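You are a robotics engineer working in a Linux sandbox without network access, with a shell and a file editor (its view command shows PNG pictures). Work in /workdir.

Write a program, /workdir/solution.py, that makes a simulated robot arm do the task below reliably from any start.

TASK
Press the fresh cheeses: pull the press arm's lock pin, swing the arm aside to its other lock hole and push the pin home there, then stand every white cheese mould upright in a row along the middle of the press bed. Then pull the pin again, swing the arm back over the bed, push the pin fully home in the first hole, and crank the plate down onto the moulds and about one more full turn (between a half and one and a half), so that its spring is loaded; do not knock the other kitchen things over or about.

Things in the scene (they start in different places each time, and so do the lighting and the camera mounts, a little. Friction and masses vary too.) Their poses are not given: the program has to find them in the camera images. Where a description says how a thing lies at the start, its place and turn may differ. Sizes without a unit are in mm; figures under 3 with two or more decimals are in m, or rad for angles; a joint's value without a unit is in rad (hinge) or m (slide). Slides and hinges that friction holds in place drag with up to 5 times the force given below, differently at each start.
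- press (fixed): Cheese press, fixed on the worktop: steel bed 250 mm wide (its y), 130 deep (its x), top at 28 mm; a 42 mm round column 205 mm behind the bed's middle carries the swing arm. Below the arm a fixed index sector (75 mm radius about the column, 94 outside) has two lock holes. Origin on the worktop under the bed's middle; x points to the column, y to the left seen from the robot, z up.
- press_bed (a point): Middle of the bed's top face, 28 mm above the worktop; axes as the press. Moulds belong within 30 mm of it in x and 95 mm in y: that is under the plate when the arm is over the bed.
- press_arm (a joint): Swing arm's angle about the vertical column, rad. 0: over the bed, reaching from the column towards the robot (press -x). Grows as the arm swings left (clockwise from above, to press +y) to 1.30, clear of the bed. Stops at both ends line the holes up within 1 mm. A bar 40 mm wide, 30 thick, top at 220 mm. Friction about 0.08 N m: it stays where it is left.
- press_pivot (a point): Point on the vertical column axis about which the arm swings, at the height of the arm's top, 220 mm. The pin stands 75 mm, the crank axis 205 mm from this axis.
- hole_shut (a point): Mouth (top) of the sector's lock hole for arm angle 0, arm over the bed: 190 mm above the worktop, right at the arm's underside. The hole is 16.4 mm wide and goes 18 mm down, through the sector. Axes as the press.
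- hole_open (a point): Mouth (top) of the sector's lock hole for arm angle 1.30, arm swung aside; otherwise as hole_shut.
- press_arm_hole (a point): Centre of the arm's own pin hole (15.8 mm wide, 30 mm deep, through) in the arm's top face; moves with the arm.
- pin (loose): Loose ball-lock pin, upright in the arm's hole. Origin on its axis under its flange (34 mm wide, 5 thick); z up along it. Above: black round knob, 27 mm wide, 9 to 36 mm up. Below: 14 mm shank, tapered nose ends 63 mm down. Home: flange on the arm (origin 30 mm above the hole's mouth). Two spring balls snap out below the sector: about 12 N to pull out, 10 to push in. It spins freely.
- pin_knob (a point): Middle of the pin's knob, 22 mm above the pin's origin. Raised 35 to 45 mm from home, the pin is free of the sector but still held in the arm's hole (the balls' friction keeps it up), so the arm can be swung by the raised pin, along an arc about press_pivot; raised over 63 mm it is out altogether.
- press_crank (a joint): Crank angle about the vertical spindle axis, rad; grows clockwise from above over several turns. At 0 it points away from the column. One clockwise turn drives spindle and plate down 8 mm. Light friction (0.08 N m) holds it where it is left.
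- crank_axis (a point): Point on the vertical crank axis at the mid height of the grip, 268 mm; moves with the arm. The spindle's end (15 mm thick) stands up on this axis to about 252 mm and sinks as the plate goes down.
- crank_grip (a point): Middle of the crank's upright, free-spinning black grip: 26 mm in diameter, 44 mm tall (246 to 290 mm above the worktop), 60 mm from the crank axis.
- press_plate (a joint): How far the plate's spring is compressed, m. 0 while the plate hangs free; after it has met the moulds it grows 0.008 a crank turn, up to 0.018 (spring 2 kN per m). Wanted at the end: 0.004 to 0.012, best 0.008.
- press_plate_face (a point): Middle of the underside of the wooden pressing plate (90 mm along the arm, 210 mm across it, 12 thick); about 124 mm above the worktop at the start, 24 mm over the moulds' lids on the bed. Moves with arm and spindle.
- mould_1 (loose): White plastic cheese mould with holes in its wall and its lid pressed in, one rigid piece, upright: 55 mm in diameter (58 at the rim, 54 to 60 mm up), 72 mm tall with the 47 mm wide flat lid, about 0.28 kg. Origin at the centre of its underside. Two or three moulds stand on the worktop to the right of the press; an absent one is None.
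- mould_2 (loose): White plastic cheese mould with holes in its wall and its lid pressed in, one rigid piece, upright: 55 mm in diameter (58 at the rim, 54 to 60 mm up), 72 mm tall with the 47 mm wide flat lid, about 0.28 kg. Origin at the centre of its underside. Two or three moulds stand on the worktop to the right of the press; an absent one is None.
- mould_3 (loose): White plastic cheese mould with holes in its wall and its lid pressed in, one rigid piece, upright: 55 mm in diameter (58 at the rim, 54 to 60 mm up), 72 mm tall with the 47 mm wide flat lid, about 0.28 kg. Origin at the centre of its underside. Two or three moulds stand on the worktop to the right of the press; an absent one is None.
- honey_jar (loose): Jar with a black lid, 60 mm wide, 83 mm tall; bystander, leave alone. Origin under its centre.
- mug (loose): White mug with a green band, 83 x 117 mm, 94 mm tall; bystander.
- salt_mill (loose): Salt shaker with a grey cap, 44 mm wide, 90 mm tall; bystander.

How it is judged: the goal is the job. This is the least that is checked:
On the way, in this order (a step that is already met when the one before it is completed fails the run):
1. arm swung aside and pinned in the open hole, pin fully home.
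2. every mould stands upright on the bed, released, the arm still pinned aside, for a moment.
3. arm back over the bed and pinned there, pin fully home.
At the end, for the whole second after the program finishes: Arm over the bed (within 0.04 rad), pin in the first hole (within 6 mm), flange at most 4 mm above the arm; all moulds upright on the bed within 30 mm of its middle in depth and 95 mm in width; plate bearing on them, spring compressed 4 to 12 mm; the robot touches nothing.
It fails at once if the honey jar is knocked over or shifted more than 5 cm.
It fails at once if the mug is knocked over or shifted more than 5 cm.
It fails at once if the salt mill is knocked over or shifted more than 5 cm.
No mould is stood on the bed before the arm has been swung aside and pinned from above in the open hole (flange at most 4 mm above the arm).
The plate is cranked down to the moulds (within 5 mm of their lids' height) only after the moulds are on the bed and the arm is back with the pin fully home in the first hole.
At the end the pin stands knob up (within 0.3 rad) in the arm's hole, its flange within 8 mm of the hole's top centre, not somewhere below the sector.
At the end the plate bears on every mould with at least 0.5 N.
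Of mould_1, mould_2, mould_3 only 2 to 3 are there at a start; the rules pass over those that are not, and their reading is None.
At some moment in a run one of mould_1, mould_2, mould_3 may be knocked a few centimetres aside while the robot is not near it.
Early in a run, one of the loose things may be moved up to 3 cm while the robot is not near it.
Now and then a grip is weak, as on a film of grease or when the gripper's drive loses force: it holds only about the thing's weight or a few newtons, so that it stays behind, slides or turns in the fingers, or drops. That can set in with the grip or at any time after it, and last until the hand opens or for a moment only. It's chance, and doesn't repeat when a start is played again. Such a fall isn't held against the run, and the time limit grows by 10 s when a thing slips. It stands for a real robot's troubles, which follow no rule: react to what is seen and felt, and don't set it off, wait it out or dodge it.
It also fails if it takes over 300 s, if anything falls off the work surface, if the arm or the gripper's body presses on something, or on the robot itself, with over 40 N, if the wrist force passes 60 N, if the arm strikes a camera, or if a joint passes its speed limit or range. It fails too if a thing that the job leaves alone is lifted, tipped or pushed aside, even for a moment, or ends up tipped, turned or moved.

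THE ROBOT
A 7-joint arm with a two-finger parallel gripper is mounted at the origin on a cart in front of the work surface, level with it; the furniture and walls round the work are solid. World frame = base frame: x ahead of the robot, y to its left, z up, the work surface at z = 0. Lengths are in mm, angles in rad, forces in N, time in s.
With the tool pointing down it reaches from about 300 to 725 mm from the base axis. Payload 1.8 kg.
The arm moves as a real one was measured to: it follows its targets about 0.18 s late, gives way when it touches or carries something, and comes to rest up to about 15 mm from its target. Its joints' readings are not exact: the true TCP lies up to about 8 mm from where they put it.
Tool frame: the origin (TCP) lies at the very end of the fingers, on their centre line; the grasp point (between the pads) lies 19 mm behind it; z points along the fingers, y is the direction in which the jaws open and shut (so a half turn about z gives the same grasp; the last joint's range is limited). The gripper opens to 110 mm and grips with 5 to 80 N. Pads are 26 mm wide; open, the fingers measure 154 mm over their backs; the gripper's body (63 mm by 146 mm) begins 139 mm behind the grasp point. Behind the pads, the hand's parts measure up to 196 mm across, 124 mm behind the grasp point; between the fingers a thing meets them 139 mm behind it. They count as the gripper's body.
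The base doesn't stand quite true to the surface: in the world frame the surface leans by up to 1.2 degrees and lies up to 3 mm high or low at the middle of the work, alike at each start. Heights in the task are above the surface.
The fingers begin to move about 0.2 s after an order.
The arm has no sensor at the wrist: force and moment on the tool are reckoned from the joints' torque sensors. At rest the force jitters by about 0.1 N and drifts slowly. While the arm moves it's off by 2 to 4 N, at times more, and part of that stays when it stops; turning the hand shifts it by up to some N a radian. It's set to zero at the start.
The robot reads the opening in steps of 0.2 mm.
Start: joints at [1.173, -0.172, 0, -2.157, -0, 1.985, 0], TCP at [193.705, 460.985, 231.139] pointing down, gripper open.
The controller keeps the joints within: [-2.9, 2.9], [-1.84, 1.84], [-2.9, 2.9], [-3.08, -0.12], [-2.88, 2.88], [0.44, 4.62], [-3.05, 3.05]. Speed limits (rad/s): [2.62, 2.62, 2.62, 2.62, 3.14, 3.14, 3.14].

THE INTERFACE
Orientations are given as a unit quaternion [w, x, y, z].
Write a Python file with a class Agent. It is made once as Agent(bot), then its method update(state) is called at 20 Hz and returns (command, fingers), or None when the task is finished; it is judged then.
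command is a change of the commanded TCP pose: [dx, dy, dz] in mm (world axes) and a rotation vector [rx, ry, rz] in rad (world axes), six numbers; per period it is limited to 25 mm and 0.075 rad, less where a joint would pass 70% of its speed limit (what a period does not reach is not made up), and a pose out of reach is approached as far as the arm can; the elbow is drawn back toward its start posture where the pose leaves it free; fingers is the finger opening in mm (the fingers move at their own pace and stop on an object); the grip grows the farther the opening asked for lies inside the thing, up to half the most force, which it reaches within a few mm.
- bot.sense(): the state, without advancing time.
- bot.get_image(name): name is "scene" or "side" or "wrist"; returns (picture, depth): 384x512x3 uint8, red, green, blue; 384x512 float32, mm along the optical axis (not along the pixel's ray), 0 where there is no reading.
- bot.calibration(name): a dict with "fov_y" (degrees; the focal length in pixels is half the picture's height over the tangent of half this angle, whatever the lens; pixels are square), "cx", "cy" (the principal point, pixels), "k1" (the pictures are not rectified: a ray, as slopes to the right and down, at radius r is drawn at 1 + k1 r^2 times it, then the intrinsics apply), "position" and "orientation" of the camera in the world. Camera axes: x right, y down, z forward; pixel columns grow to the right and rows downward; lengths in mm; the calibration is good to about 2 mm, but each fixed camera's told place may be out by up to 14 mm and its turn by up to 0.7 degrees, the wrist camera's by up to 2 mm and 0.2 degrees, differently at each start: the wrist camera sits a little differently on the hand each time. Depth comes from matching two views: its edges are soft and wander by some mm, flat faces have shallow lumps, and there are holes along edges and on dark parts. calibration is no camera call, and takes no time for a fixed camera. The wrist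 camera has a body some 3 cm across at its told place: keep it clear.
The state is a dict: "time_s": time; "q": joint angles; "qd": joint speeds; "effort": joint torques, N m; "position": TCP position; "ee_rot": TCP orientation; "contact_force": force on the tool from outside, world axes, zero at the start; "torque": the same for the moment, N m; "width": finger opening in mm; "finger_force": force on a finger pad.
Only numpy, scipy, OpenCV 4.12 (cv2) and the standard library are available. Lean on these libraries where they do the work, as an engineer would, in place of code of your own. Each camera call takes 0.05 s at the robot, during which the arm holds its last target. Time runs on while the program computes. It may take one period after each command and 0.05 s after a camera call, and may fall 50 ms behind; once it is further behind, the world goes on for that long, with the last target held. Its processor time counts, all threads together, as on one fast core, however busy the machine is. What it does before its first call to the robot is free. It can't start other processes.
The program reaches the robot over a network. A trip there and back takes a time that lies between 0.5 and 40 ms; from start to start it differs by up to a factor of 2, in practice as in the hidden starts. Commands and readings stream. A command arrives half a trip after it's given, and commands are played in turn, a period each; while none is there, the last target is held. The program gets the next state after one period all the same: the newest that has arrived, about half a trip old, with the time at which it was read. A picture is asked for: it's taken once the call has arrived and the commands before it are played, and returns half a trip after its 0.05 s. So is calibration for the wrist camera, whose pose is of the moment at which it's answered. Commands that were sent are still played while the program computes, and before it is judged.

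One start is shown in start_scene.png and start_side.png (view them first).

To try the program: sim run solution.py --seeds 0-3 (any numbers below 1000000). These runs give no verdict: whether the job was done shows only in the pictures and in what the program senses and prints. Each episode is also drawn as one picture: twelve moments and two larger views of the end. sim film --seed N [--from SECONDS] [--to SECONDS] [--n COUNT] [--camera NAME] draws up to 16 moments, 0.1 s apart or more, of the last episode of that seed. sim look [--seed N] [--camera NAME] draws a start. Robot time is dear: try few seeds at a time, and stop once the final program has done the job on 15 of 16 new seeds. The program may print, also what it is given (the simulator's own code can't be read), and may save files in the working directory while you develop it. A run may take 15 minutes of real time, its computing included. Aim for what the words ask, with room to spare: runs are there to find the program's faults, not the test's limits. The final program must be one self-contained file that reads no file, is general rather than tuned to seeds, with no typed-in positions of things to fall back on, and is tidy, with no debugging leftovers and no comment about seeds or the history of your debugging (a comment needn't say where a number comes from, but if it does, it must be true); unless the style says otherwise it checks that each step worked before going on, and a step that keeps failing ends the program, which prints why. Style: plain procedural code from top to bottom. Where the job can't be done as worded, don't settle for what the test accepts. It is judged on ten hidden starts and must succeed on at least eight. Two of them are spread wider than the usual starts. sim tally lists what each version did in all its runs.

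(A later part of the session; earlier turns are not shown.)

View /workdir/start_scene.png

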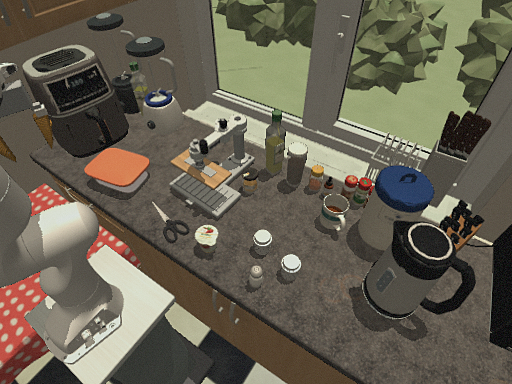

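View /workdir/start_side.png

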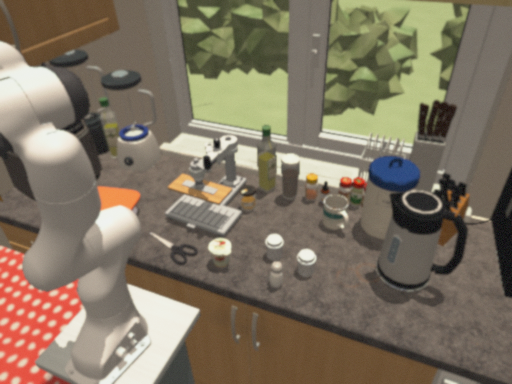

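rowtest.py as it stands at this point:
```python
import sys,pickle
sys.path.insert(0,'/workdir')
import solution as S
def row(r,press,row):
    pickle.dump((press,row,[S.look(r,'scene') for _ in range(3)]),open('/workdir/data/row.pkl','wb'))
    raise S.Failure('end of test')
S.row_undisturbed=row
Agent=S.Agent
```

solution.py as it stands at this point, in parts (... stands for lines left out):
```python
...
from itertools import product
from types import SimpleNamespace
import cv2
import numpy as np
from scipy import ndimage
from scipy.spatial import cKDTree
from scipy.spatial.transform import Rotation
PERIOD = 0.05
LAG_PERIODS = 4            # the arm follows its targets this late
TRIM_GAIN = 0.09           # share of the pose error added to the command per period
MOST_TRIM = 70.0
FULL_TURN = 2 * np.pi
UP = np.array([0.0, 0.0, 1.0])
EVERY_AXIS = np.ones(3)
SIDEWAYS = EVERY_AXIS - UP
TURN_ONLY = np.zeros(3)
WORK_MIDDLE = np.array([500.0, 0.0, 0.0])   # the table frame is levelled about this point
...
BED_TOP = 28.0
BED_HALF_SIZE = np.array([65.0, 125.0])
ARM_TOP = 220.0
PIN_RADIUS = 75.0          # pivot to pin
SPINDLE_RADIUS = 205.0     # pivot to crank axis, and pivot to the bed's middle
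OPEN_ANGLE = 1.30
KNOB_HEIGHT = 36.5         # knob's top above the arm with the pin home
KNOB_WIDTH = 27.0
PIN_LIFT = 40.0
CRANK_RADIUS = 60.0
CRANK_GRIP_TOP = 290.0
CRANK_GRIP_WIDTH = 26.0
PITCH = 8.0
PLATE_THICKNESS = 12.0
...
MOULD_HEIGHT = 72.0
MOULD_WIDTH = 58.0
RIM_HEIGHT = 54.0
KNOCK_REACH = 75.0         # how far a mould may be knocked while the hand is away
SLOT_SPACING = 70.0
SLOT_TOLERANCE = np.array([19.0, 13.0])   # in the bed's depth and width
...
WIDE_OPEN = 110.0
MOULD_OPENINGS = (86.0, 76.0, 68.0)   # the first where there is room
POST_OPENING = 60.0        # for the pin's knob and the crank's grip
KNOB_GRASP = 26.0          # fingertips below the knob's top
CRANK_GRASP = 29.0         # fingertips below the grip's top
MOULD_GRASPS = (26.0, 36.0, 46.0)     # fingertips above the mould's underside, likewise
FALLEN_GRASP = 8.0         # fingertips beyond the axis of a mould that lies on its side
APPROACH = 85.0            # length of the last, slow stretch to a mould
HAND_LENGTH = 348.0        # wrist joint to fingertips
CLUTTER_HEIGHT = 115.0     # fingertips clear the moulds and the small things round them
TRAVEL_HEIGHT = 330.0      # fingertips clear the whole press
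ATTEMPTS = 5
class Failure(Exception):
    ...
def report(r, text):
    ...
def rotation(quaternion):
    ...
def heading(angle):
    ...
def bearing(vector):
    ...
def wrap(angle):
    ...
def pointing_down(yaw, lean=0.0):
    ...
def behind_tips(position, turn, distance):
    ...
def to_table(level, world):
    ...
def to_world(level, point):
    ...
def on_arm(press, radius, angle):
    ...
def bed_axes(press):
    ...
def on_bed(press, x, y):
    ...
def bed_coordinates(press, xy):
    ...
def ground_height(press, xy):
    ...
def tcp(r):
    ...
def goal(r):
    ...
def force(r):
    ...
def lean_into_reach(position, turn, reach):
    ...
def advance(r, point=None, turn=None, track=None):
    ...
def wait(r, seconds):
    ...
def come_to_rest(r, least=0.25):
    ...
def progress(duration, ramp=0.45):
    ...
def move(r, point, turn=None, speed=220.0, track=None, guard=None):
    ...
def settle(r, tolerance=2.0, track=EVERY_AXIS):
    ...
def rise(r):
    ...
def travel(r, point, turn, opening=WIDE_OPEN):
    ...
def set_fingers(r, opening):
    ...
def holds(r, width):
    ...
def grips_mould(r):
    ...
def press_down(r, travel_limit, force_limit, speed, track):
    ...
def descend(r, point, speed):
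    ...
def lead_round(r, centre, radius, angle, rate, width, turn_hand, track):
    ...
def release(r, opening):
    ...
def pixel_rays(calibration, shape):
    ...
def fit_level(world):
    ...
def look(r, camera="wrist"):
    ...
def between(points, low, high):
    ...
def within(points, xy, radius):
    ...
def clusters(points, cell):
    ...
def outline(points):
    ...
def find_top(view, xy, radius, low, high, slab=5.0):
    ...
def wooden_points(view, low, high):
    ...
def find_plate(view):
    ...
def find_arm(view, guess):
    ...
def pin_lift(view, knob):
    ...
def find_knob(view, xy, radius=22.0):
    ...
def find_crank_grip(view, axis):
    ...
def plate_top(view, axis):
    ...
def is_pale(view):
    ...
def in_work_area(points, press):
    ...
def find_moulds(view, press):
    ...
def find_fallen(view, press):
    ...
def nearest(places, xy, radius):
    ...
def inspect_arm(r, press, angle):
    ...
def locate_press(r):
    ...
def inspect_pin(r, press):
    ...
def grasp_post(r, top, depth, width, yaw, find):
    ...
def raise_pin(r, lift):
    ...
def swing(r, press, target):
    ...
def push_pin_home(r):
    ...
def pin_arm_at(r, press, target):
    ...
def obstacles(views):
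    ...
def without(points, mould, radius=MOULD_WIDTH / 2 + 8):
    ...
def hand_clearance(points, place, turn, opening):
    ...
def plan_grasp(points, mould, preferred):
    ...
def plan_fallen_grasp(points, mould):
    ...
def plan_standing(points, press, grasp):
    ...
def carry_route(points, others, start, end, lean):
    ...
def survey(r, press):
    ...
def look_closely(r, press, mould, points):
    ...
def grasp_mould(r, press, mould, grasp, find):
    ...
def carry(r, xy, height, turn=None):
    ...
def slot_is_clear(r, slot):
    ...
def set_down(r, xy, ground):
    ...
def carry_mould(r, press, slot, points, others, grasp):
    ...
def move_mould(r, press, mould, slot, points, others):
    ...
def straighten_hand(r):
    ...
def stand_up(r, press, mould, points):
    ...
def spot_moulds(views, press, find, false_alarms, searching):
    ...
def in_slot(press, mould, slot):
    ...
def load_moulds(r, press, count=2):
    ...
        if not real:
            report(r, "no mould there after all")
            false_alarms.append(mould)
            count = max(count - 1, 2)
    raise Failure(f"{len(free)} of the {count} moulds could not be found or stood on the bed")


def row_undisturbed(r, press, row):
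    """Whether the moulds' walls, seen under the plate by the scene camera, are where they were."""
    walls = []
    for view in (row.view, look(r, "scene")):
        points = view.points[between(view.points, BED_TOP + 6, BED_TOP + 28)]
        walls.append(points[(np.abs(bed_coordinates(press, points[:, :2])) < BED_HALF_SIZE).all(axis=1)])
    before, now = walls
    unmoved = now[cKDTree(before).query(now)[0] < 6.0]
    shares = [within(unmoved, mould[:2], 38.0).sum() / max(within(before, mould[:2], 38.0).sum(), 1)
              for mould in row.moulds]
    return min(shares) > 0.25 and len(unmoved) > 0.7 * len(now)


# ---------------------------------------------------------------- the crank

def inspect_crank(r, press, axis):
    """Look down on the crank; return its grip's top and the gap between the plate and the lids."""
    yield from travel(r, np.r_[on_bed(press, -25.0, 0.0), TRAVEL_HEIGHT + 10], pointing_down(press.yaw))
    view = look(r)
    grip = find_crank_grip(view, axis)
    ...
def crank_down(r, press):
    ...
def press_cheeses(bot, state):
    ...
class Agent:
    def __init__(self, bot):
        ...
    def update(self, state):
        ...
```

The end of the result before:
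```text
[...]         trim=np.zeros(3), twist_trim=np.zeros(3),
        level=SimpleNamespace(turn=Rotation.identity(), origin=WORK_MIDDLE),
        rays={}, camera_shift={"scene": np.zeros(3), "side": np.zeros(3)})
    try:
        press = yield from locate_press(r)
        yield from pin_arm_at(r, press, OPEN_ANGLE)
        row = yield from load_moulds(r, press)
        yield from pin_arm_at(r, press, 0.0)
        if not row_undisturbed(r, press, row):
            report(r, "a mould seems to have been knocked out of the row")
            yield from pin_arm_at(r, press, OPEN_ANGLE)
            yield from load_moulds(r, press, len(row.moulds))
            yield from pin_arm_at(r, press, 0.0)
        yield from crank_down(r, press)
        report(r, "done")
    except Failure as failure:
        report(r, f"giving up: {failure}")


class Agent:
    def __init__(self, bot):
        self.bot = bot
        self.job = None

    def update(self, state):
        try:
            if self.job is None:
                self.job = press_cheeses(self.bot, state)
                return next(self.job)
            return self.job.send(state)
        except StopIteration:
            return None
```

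```bash
cd /workdir && cp solution.py data/v4.py && python3 - <<'EOF'
s=open('solution.py').read()
a=s.index("def row_undisturbed"); b=s.index("# ---------------------------------------------------------------- the crank")
new='''def row_undisturbed(r, press, row):
    """Whether the scene camera, looking under the plate, sees no bare bed where a mould stood and no wall elsewhere."""
    view = look(r, "scene")
    bare = view.points[between(view.points, BED_TOP - 6, BED_TOP + 5)]
    walls = []
    for points in (row.view.points, view.points):
        points = points[between(points, BED_TOP + 6, BED_TOP + 28)]
        walls.append(points[(np.abs(bed_coordinates(press, points[:, :2])) < BED_HALF_SIZE).all(axis=1)])
    before, now = walls
    strays = (cKDTree(before).query(now)[0] > 6.0).sum()
    return strays <= max(0.3 * len(now), 10) and all(within(bare, mould[:2], 17.0).sum() < 4 for mould in row.moulds)


'''
open('solution.py','w').write(s[:a]+new+s[b:])
EOF
awk 'length>120' solution.py; python3 -c "import solution"; cat rowtest.py | head -60; sim run solution.py --seeds 200-207 > data/final_a.txt 2>&1; grep -vE "grasping with|arm at|pin raised|swung to" data/final_a.txt
```

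```text
import sys,pickle
sys.path.insert(0,'/workdir')
import solution as S
def row(r,press,row):
    pickle.dump((press,row,[S.look(r,'scene') for _ in range(3)]),open('/workdir/data/row.pkl','wb'))
    raise S.Failure('end of test')
S.row_undisturbed=row
Agent=S.Agent
seed 200: ran (180.39 s, 1.84 s of it while the program computed)
  peaks (forces smoothed over 0.04 s; joint_speed as a share of its limit): {'wrist_N': 30.17, 'joint_speed': 0.45}
  printed:
       7.5 s  press: pivot at [723.   23.9], yaw -0.098
      29.3 s  moulds at [[65.0, -369.0], [177.0, -316.0]] from the bed's middle, 2 of 2 to go
      53.1 s  moulds at [[7.0, 30.0], [53.0, -549.0], [65.0, -369.0]] from the bed's middle, 3 of 3 to go
      71.7 s  moulds at [[5.0, 65.0], [66.0, -370.0]] from the bed's middle, 2 of 3 to go
      97.9 s  moulds at [[8.0, -4.0], [5.0, 65.0]] from the bed's middle, 1 of 3 to go
      98.9 s  moulds at [[8.0, -3.0], [5.0, 65.0], [51.0, -550.0]] from the bed's middle, 1 of 3 to go
     130.8 s  moulds at [[7.0, -72.0], [7.0, -4.0], [4.0, 66.0]] from the bed's middle, 0 of 3 to go
     152.9 s  plate 26.5 mm above the lids
     179.0 s  plate 0.2 mm above the lids
     179.0 s  cranked 0.99 turns past the lids
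     179.0 s  done
seed 201: ran (177.22 s, 1.57 s of it while the program computed)
  peaks (forces smoothed over 0.04 s; joint_speed as a share of its limit): {'wrist_N': 28.23, 'joint_speed': 0.44}
  printed:
       7.7 s  press: pivot at [735.1  36.2], yaw 0.017
      29.2 s  moulds at [[-105.0, -564.0], [-44.0, -392.0], [-16.0, -250.0]] from the bed's middle, 3 of 3 to go
      41.0 s  the grip on the mould is weak
      41.4 s  the mould slipped out
      47.1 s  moulds at [[-106.0, -563.0], [-43.0, -391.0], [-20.0, -244.0]] from the bed's middle, 3 of 3 to go
      70.7 s  moulds at [[8.0, 64.0], [-106.0, -565.0], [-44.0, -391.0]] from the bed's middle, 2 of 3 to go
      97.2 s  moulds at [[6.0, -4.0], [8.0, 63.0], [-107.0, -563.0]] from the bed's middle, 1 of 3 to go
     129.1 s  moulds at [[5.0, -72.0], [6.0, -4.0], [8.0, 64.0]] from the bed's middle, 0 of 3 to go
     151.4 s  plate 22.1 mm above the lids
     175.8 s  plate 0.1 mm above the lids
     175.8 s  cranked 0.99 turns past the lids
     175.8 s  done
seed 202: ran (155.87 s, 1.19 s of it while the program computed)
  peaks (forces smoothed over 0.04 s; joint_speed as a share of its limit): {'wrist_N': 27.66, 'joint_speed': 0.38}
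  printed:
       7.5 s  press: pivot at [710.8  35.8], yaw 0.054
      29.6 s  moulds at [[-177.0, -393.0], [-65.0, -378.0], [74.0, -257.0]] from the bed's middle, 3 of 3 to go
      52.1 s  moulds at [[8.0, 65.0], [-188.0, -337.0], [-63.0, -377.0]] from the bed's middle, 2 of 3 to go
      79.3 s  moulds at [[7.0, -4.0], [7.0, 64.0], [-188.0, -338.0]] from the bed's middle, 1 of 3 to go
     106.9 s  moulds at [[5.0, -4.0], [5.0, 64.0], [6.0, -74.0]] from the bed's middle, 0 of 3 to go
     128.9 s  plate 25.2 mm above the lids
     154.5 s  plate -0.1 mm above the lids
     154.5 s  cranked 0.99 turns past the lids
     154.5 s  done
seed 203: ran (124.52 s, 0.91 s of it while the program computed)
  peaks (forces smoothed over 0.04 s; joint_speed as a share of its limit): {'wrist_N': 31.24, 'joint_speed': 0.44}
  printed:
       7.3 s  press: pivot at [727.   -2.3], yaw -0.086
      29.3 s  moulds at [[126.0, -191.0], [5.0, -390.0]] from the bed's middle, 2 of 2 to go
      51.1 s  moulds at [[4.0, 30.0], [3.0, -387.0]] from the bed's middle, 1 of 2 to go
      77.0 s  moulds at [[4.0, -39.0], [5.0, 30.0]] from the bed's middle, 0 of 2 to go
      99.1 s  plate 23.4 mm above the lids
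     123.2 s  plate 0.5 mm above the lids
     123.2 s  cranked 1.00 turns past the lids
     123.2 s  done
seed 204: ran (124.87 s, 0.75 s of it while the program computed)
  peaks (forces smoothed over 0.04 s; joint_speed as a share of its limit): {'wrist_N': 28.62, 'joint_speed': 0.45}
  printed:
       7.5 s  press: pivot at [717.5  40.1], yaw -0.079
      29.3 s  moulds at [[23.0, -425.0], [98.0, -294.0]] from the bed's middle, 2 of 2 to go
      52.2 s  moulds at [[7.0, 30.0], [22.0, -425.0]] from the bed's middle, 1 of 2 to go
      78.8 s  moulds at [[9.0, -37.0], [6.0, 30.0]] from the bed's middle, 0 of 2 to go
     100.0 s  plate 21.7 mm above the lids
     123.5 s  plate 0.0 mm above the lids
     123.5 s  cranked 0.99 turns past the lids
     123.5 s  done
seed 205: ran (196.1 s, 1.45 s of it while the program computed)
  peaks (forces smoothed over 0.04 s; joint_speed as a share of its limit): {'wrist_N': 31.29, 'joint_speed': 0.45}
  printed:
       7.8 s  press: pivot at [732.6 -14.1], yaw -0.097
      29.4 s  moulds at [[-84.0, -354.0], [31.0, -457.0], [75.0, -294.0]] from the bed's middle, 3 of 3 to go
      52.8 s  moulds at [[10.0, 64.0], [-84.0, -354.0], [29.0, -455.0]] from the bed's middle, 2 of 3 to go
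      80.2 s  moulds at [[7.0, -3.0], [10.0, 64.0], [30.0, -457.0]] from the bed's middle, 1 of 3 to go
     107.6 s  moulds at [[7.0, -72.0], [7.0, -5.0], [11.0, 64.0]] from the bed's middle, 0 of 3 to go
     128.2 s  a mould seems to have been knocked out of the row
     149.0 s  moulds at [[8.0, -73.0], [7.0, -5.0], [12.0, 64.0]] from the bed's middle, 0 of 3 to go
     170.3 s  plate 24.8 mm above the lids
     194.7 s  plate 0.2 mm above the lids
     194.7 s  cranked 0.99 turns past the lids
     194.7 s  done
seed 206: ran (169.0 s, 1.62 s of it while the program computed)
  peaks (forces smoothed over 0.04 s; joint_speed as a share of its limit): {'wrist_N': 30.94, 'joint_speed': 0.45}
  printed:
       7.7 s  press: pivot at [731.    7.2], yaw -0.063
      29.4 s  moulds at [[-59.0, -309.0], [22.0, -353.0]] from the bed's middle, 2 of 2 to go
      54.9 s  moulds at [[7.0, 29.0], [19.0, -356.0]] from the bed's middle, 1 of 2 to go
      80.7 s  moulds at [[-57.0, 12.0], [7.0, -37.0]] from the bed's middle, 1 of 2 to go
      89.5 s  the grip on the mould is weak
      98.0 s  moulds at [[-54.0, 11.0], [7.0, -38.0]] from the bed's middle, 1 of 2 to go
     119.6 s  moulds at [[7.0, -37.0], [5.0, 32.0]] from the bed's middle, 0 of 2 to go
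     143.0 s  plate 23.1 mm above the lids
     167.6 s  plate -0.2 mm above the lids
     167.6 s  cranked 1.01 turns past the lids
     167.6 s  done
seed 207: ran (151.53 s, 1.23 s of it while the program computed)
  peaks (forces smoothed over 0.04 s; joint_speed as a share of its limit): {'wrist_N': 27.91, 'joint_speed': 0.38}
  printed:
       7.6 s  press: pivot at [712.   34.6], yaw 0.020
      29.4 s  moulds at [[111.0, -209.0], [-111.0, -347.0], [2.0, -350.0]] from the bed's middle, 3 of 3 to go
      51.3 s  moulds at [[6.0, 63.0], [-113.0, -348.0], [-32.0, -400.0]] from the bed's middle, 2 of 3 to go
      78.5 s  moulds at [[5.0, -5.0], [6.0, 63.0], [-35.0, -398.0]] from the bed's middle, 1 of 3 to go
     104.5 s  moulds at [[6.0, -73.0], [5.0, -4.0], [6.0, 63.0]] from the bed's middle, 0 of 3 to go
     126.6 s  plate 23.4 mm above the lids
     150.2 s  plate 0.2 mm above the lids
     150.2 s  cranked 1.00 turns past the lids
     150.2 s  done
seed 200 drawn, picture: /workdir/pics/film_83_200.png
seed 201 drawn, picture: /workdir/pics/film_83_201.png
seed 202 drawn, picture: /workdir/pics/film_83_202.png
seed 203 drawn, picture: /workdir/pics/film_83_203.png
seed 204 drawn, picture: /workdir/pics/film_83_204.png
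seed 205 drawn, picture: /workdir/pics/film_83_205.png
seed 206 drawn, picture: /workdir/pics/film_83_206.png
seed 207 drawn, picture: /workdir/pics/film_83_207.png
8 run
```

View /workdir/pics/film_83_200.png

```bash
cd /workdir && sim look --seed 200 --camera scene; sim look --seed 200 --camera side; ls data; cat dev.py
```

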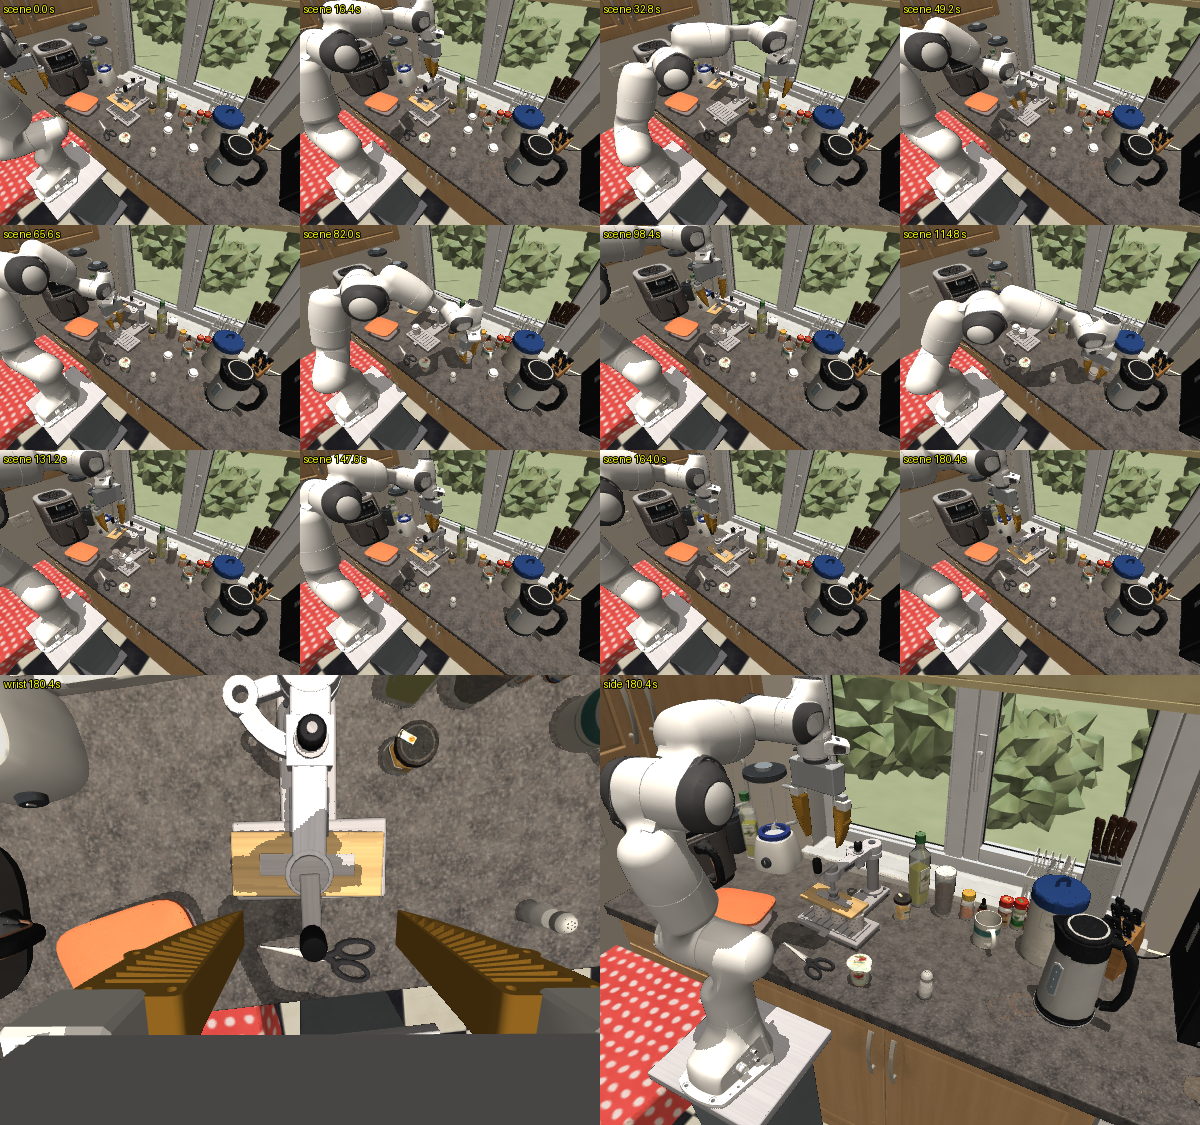

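```text
picture: /workdir/pics/look_6.png
picture: /workdir/pics/look_7.png
final.txt
final_a.txt
p0_0.pkl
p0_1.pkl
p0_2.pkl
p0_3.pkl
p0_4.pkl
p0_5.pkl
p1_0.pkl
row.pkl
run_0545.pkl
run_0704.pkl
run_1039.pkl
run_2279.pkl
run_3778.pkl
run_4230.pkl
run_4520.pkl
run_4792.pkl
run_4897.pkl
run_6993.pkl
run_7000.pkl
run_7500.pkl
run_7527.pkl
run_7584.pkl
run_7839.pkl
run_9140.pkl
run_9652.pkl
v2.py
v3.py
v4.py
import sys, os, pickle, traceback, numpy as np
sys.path.insert(0,'/workdir')
import solution as S
class Bot:
    def __init__(s,b,a): s.b=b; s.a=a
    def get_image(s,n): s.im=s.b.get_image(n); return s.im
    def calibration(s,n):
        c=s.b.calibration(n); s.a.shots.append((n,s.im,c,s.a.st)); return c
class Agent:
    def __init__(s,bot):
        s.log=[]; s.shots=[]; s.a=S.Agent(Bot(bot,s))
    def update(s,st):
        s.st=st
        try: out=s.a.update(st)
        except Exception: traceback.print_exc(file=sys.stdout); out=None
        if out is not None:
            g=s.a.job; names=[]; r=g.gi_frame.f_locals['r']
            while g is not None and hasattr(g,'gi_code'): names.append(g.gi_code.co_name); g=g.gi_yieldfrom
            s.log.append((st,out,r.goal.copy(),names[1:]))
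        else:
            name='/workdir/data/run_%04d.pkl'%np.random.default_rng().integers(10000); print(name)
            pickle.dump((s.log,s.shots),open(name,'wb'))
        return out
```

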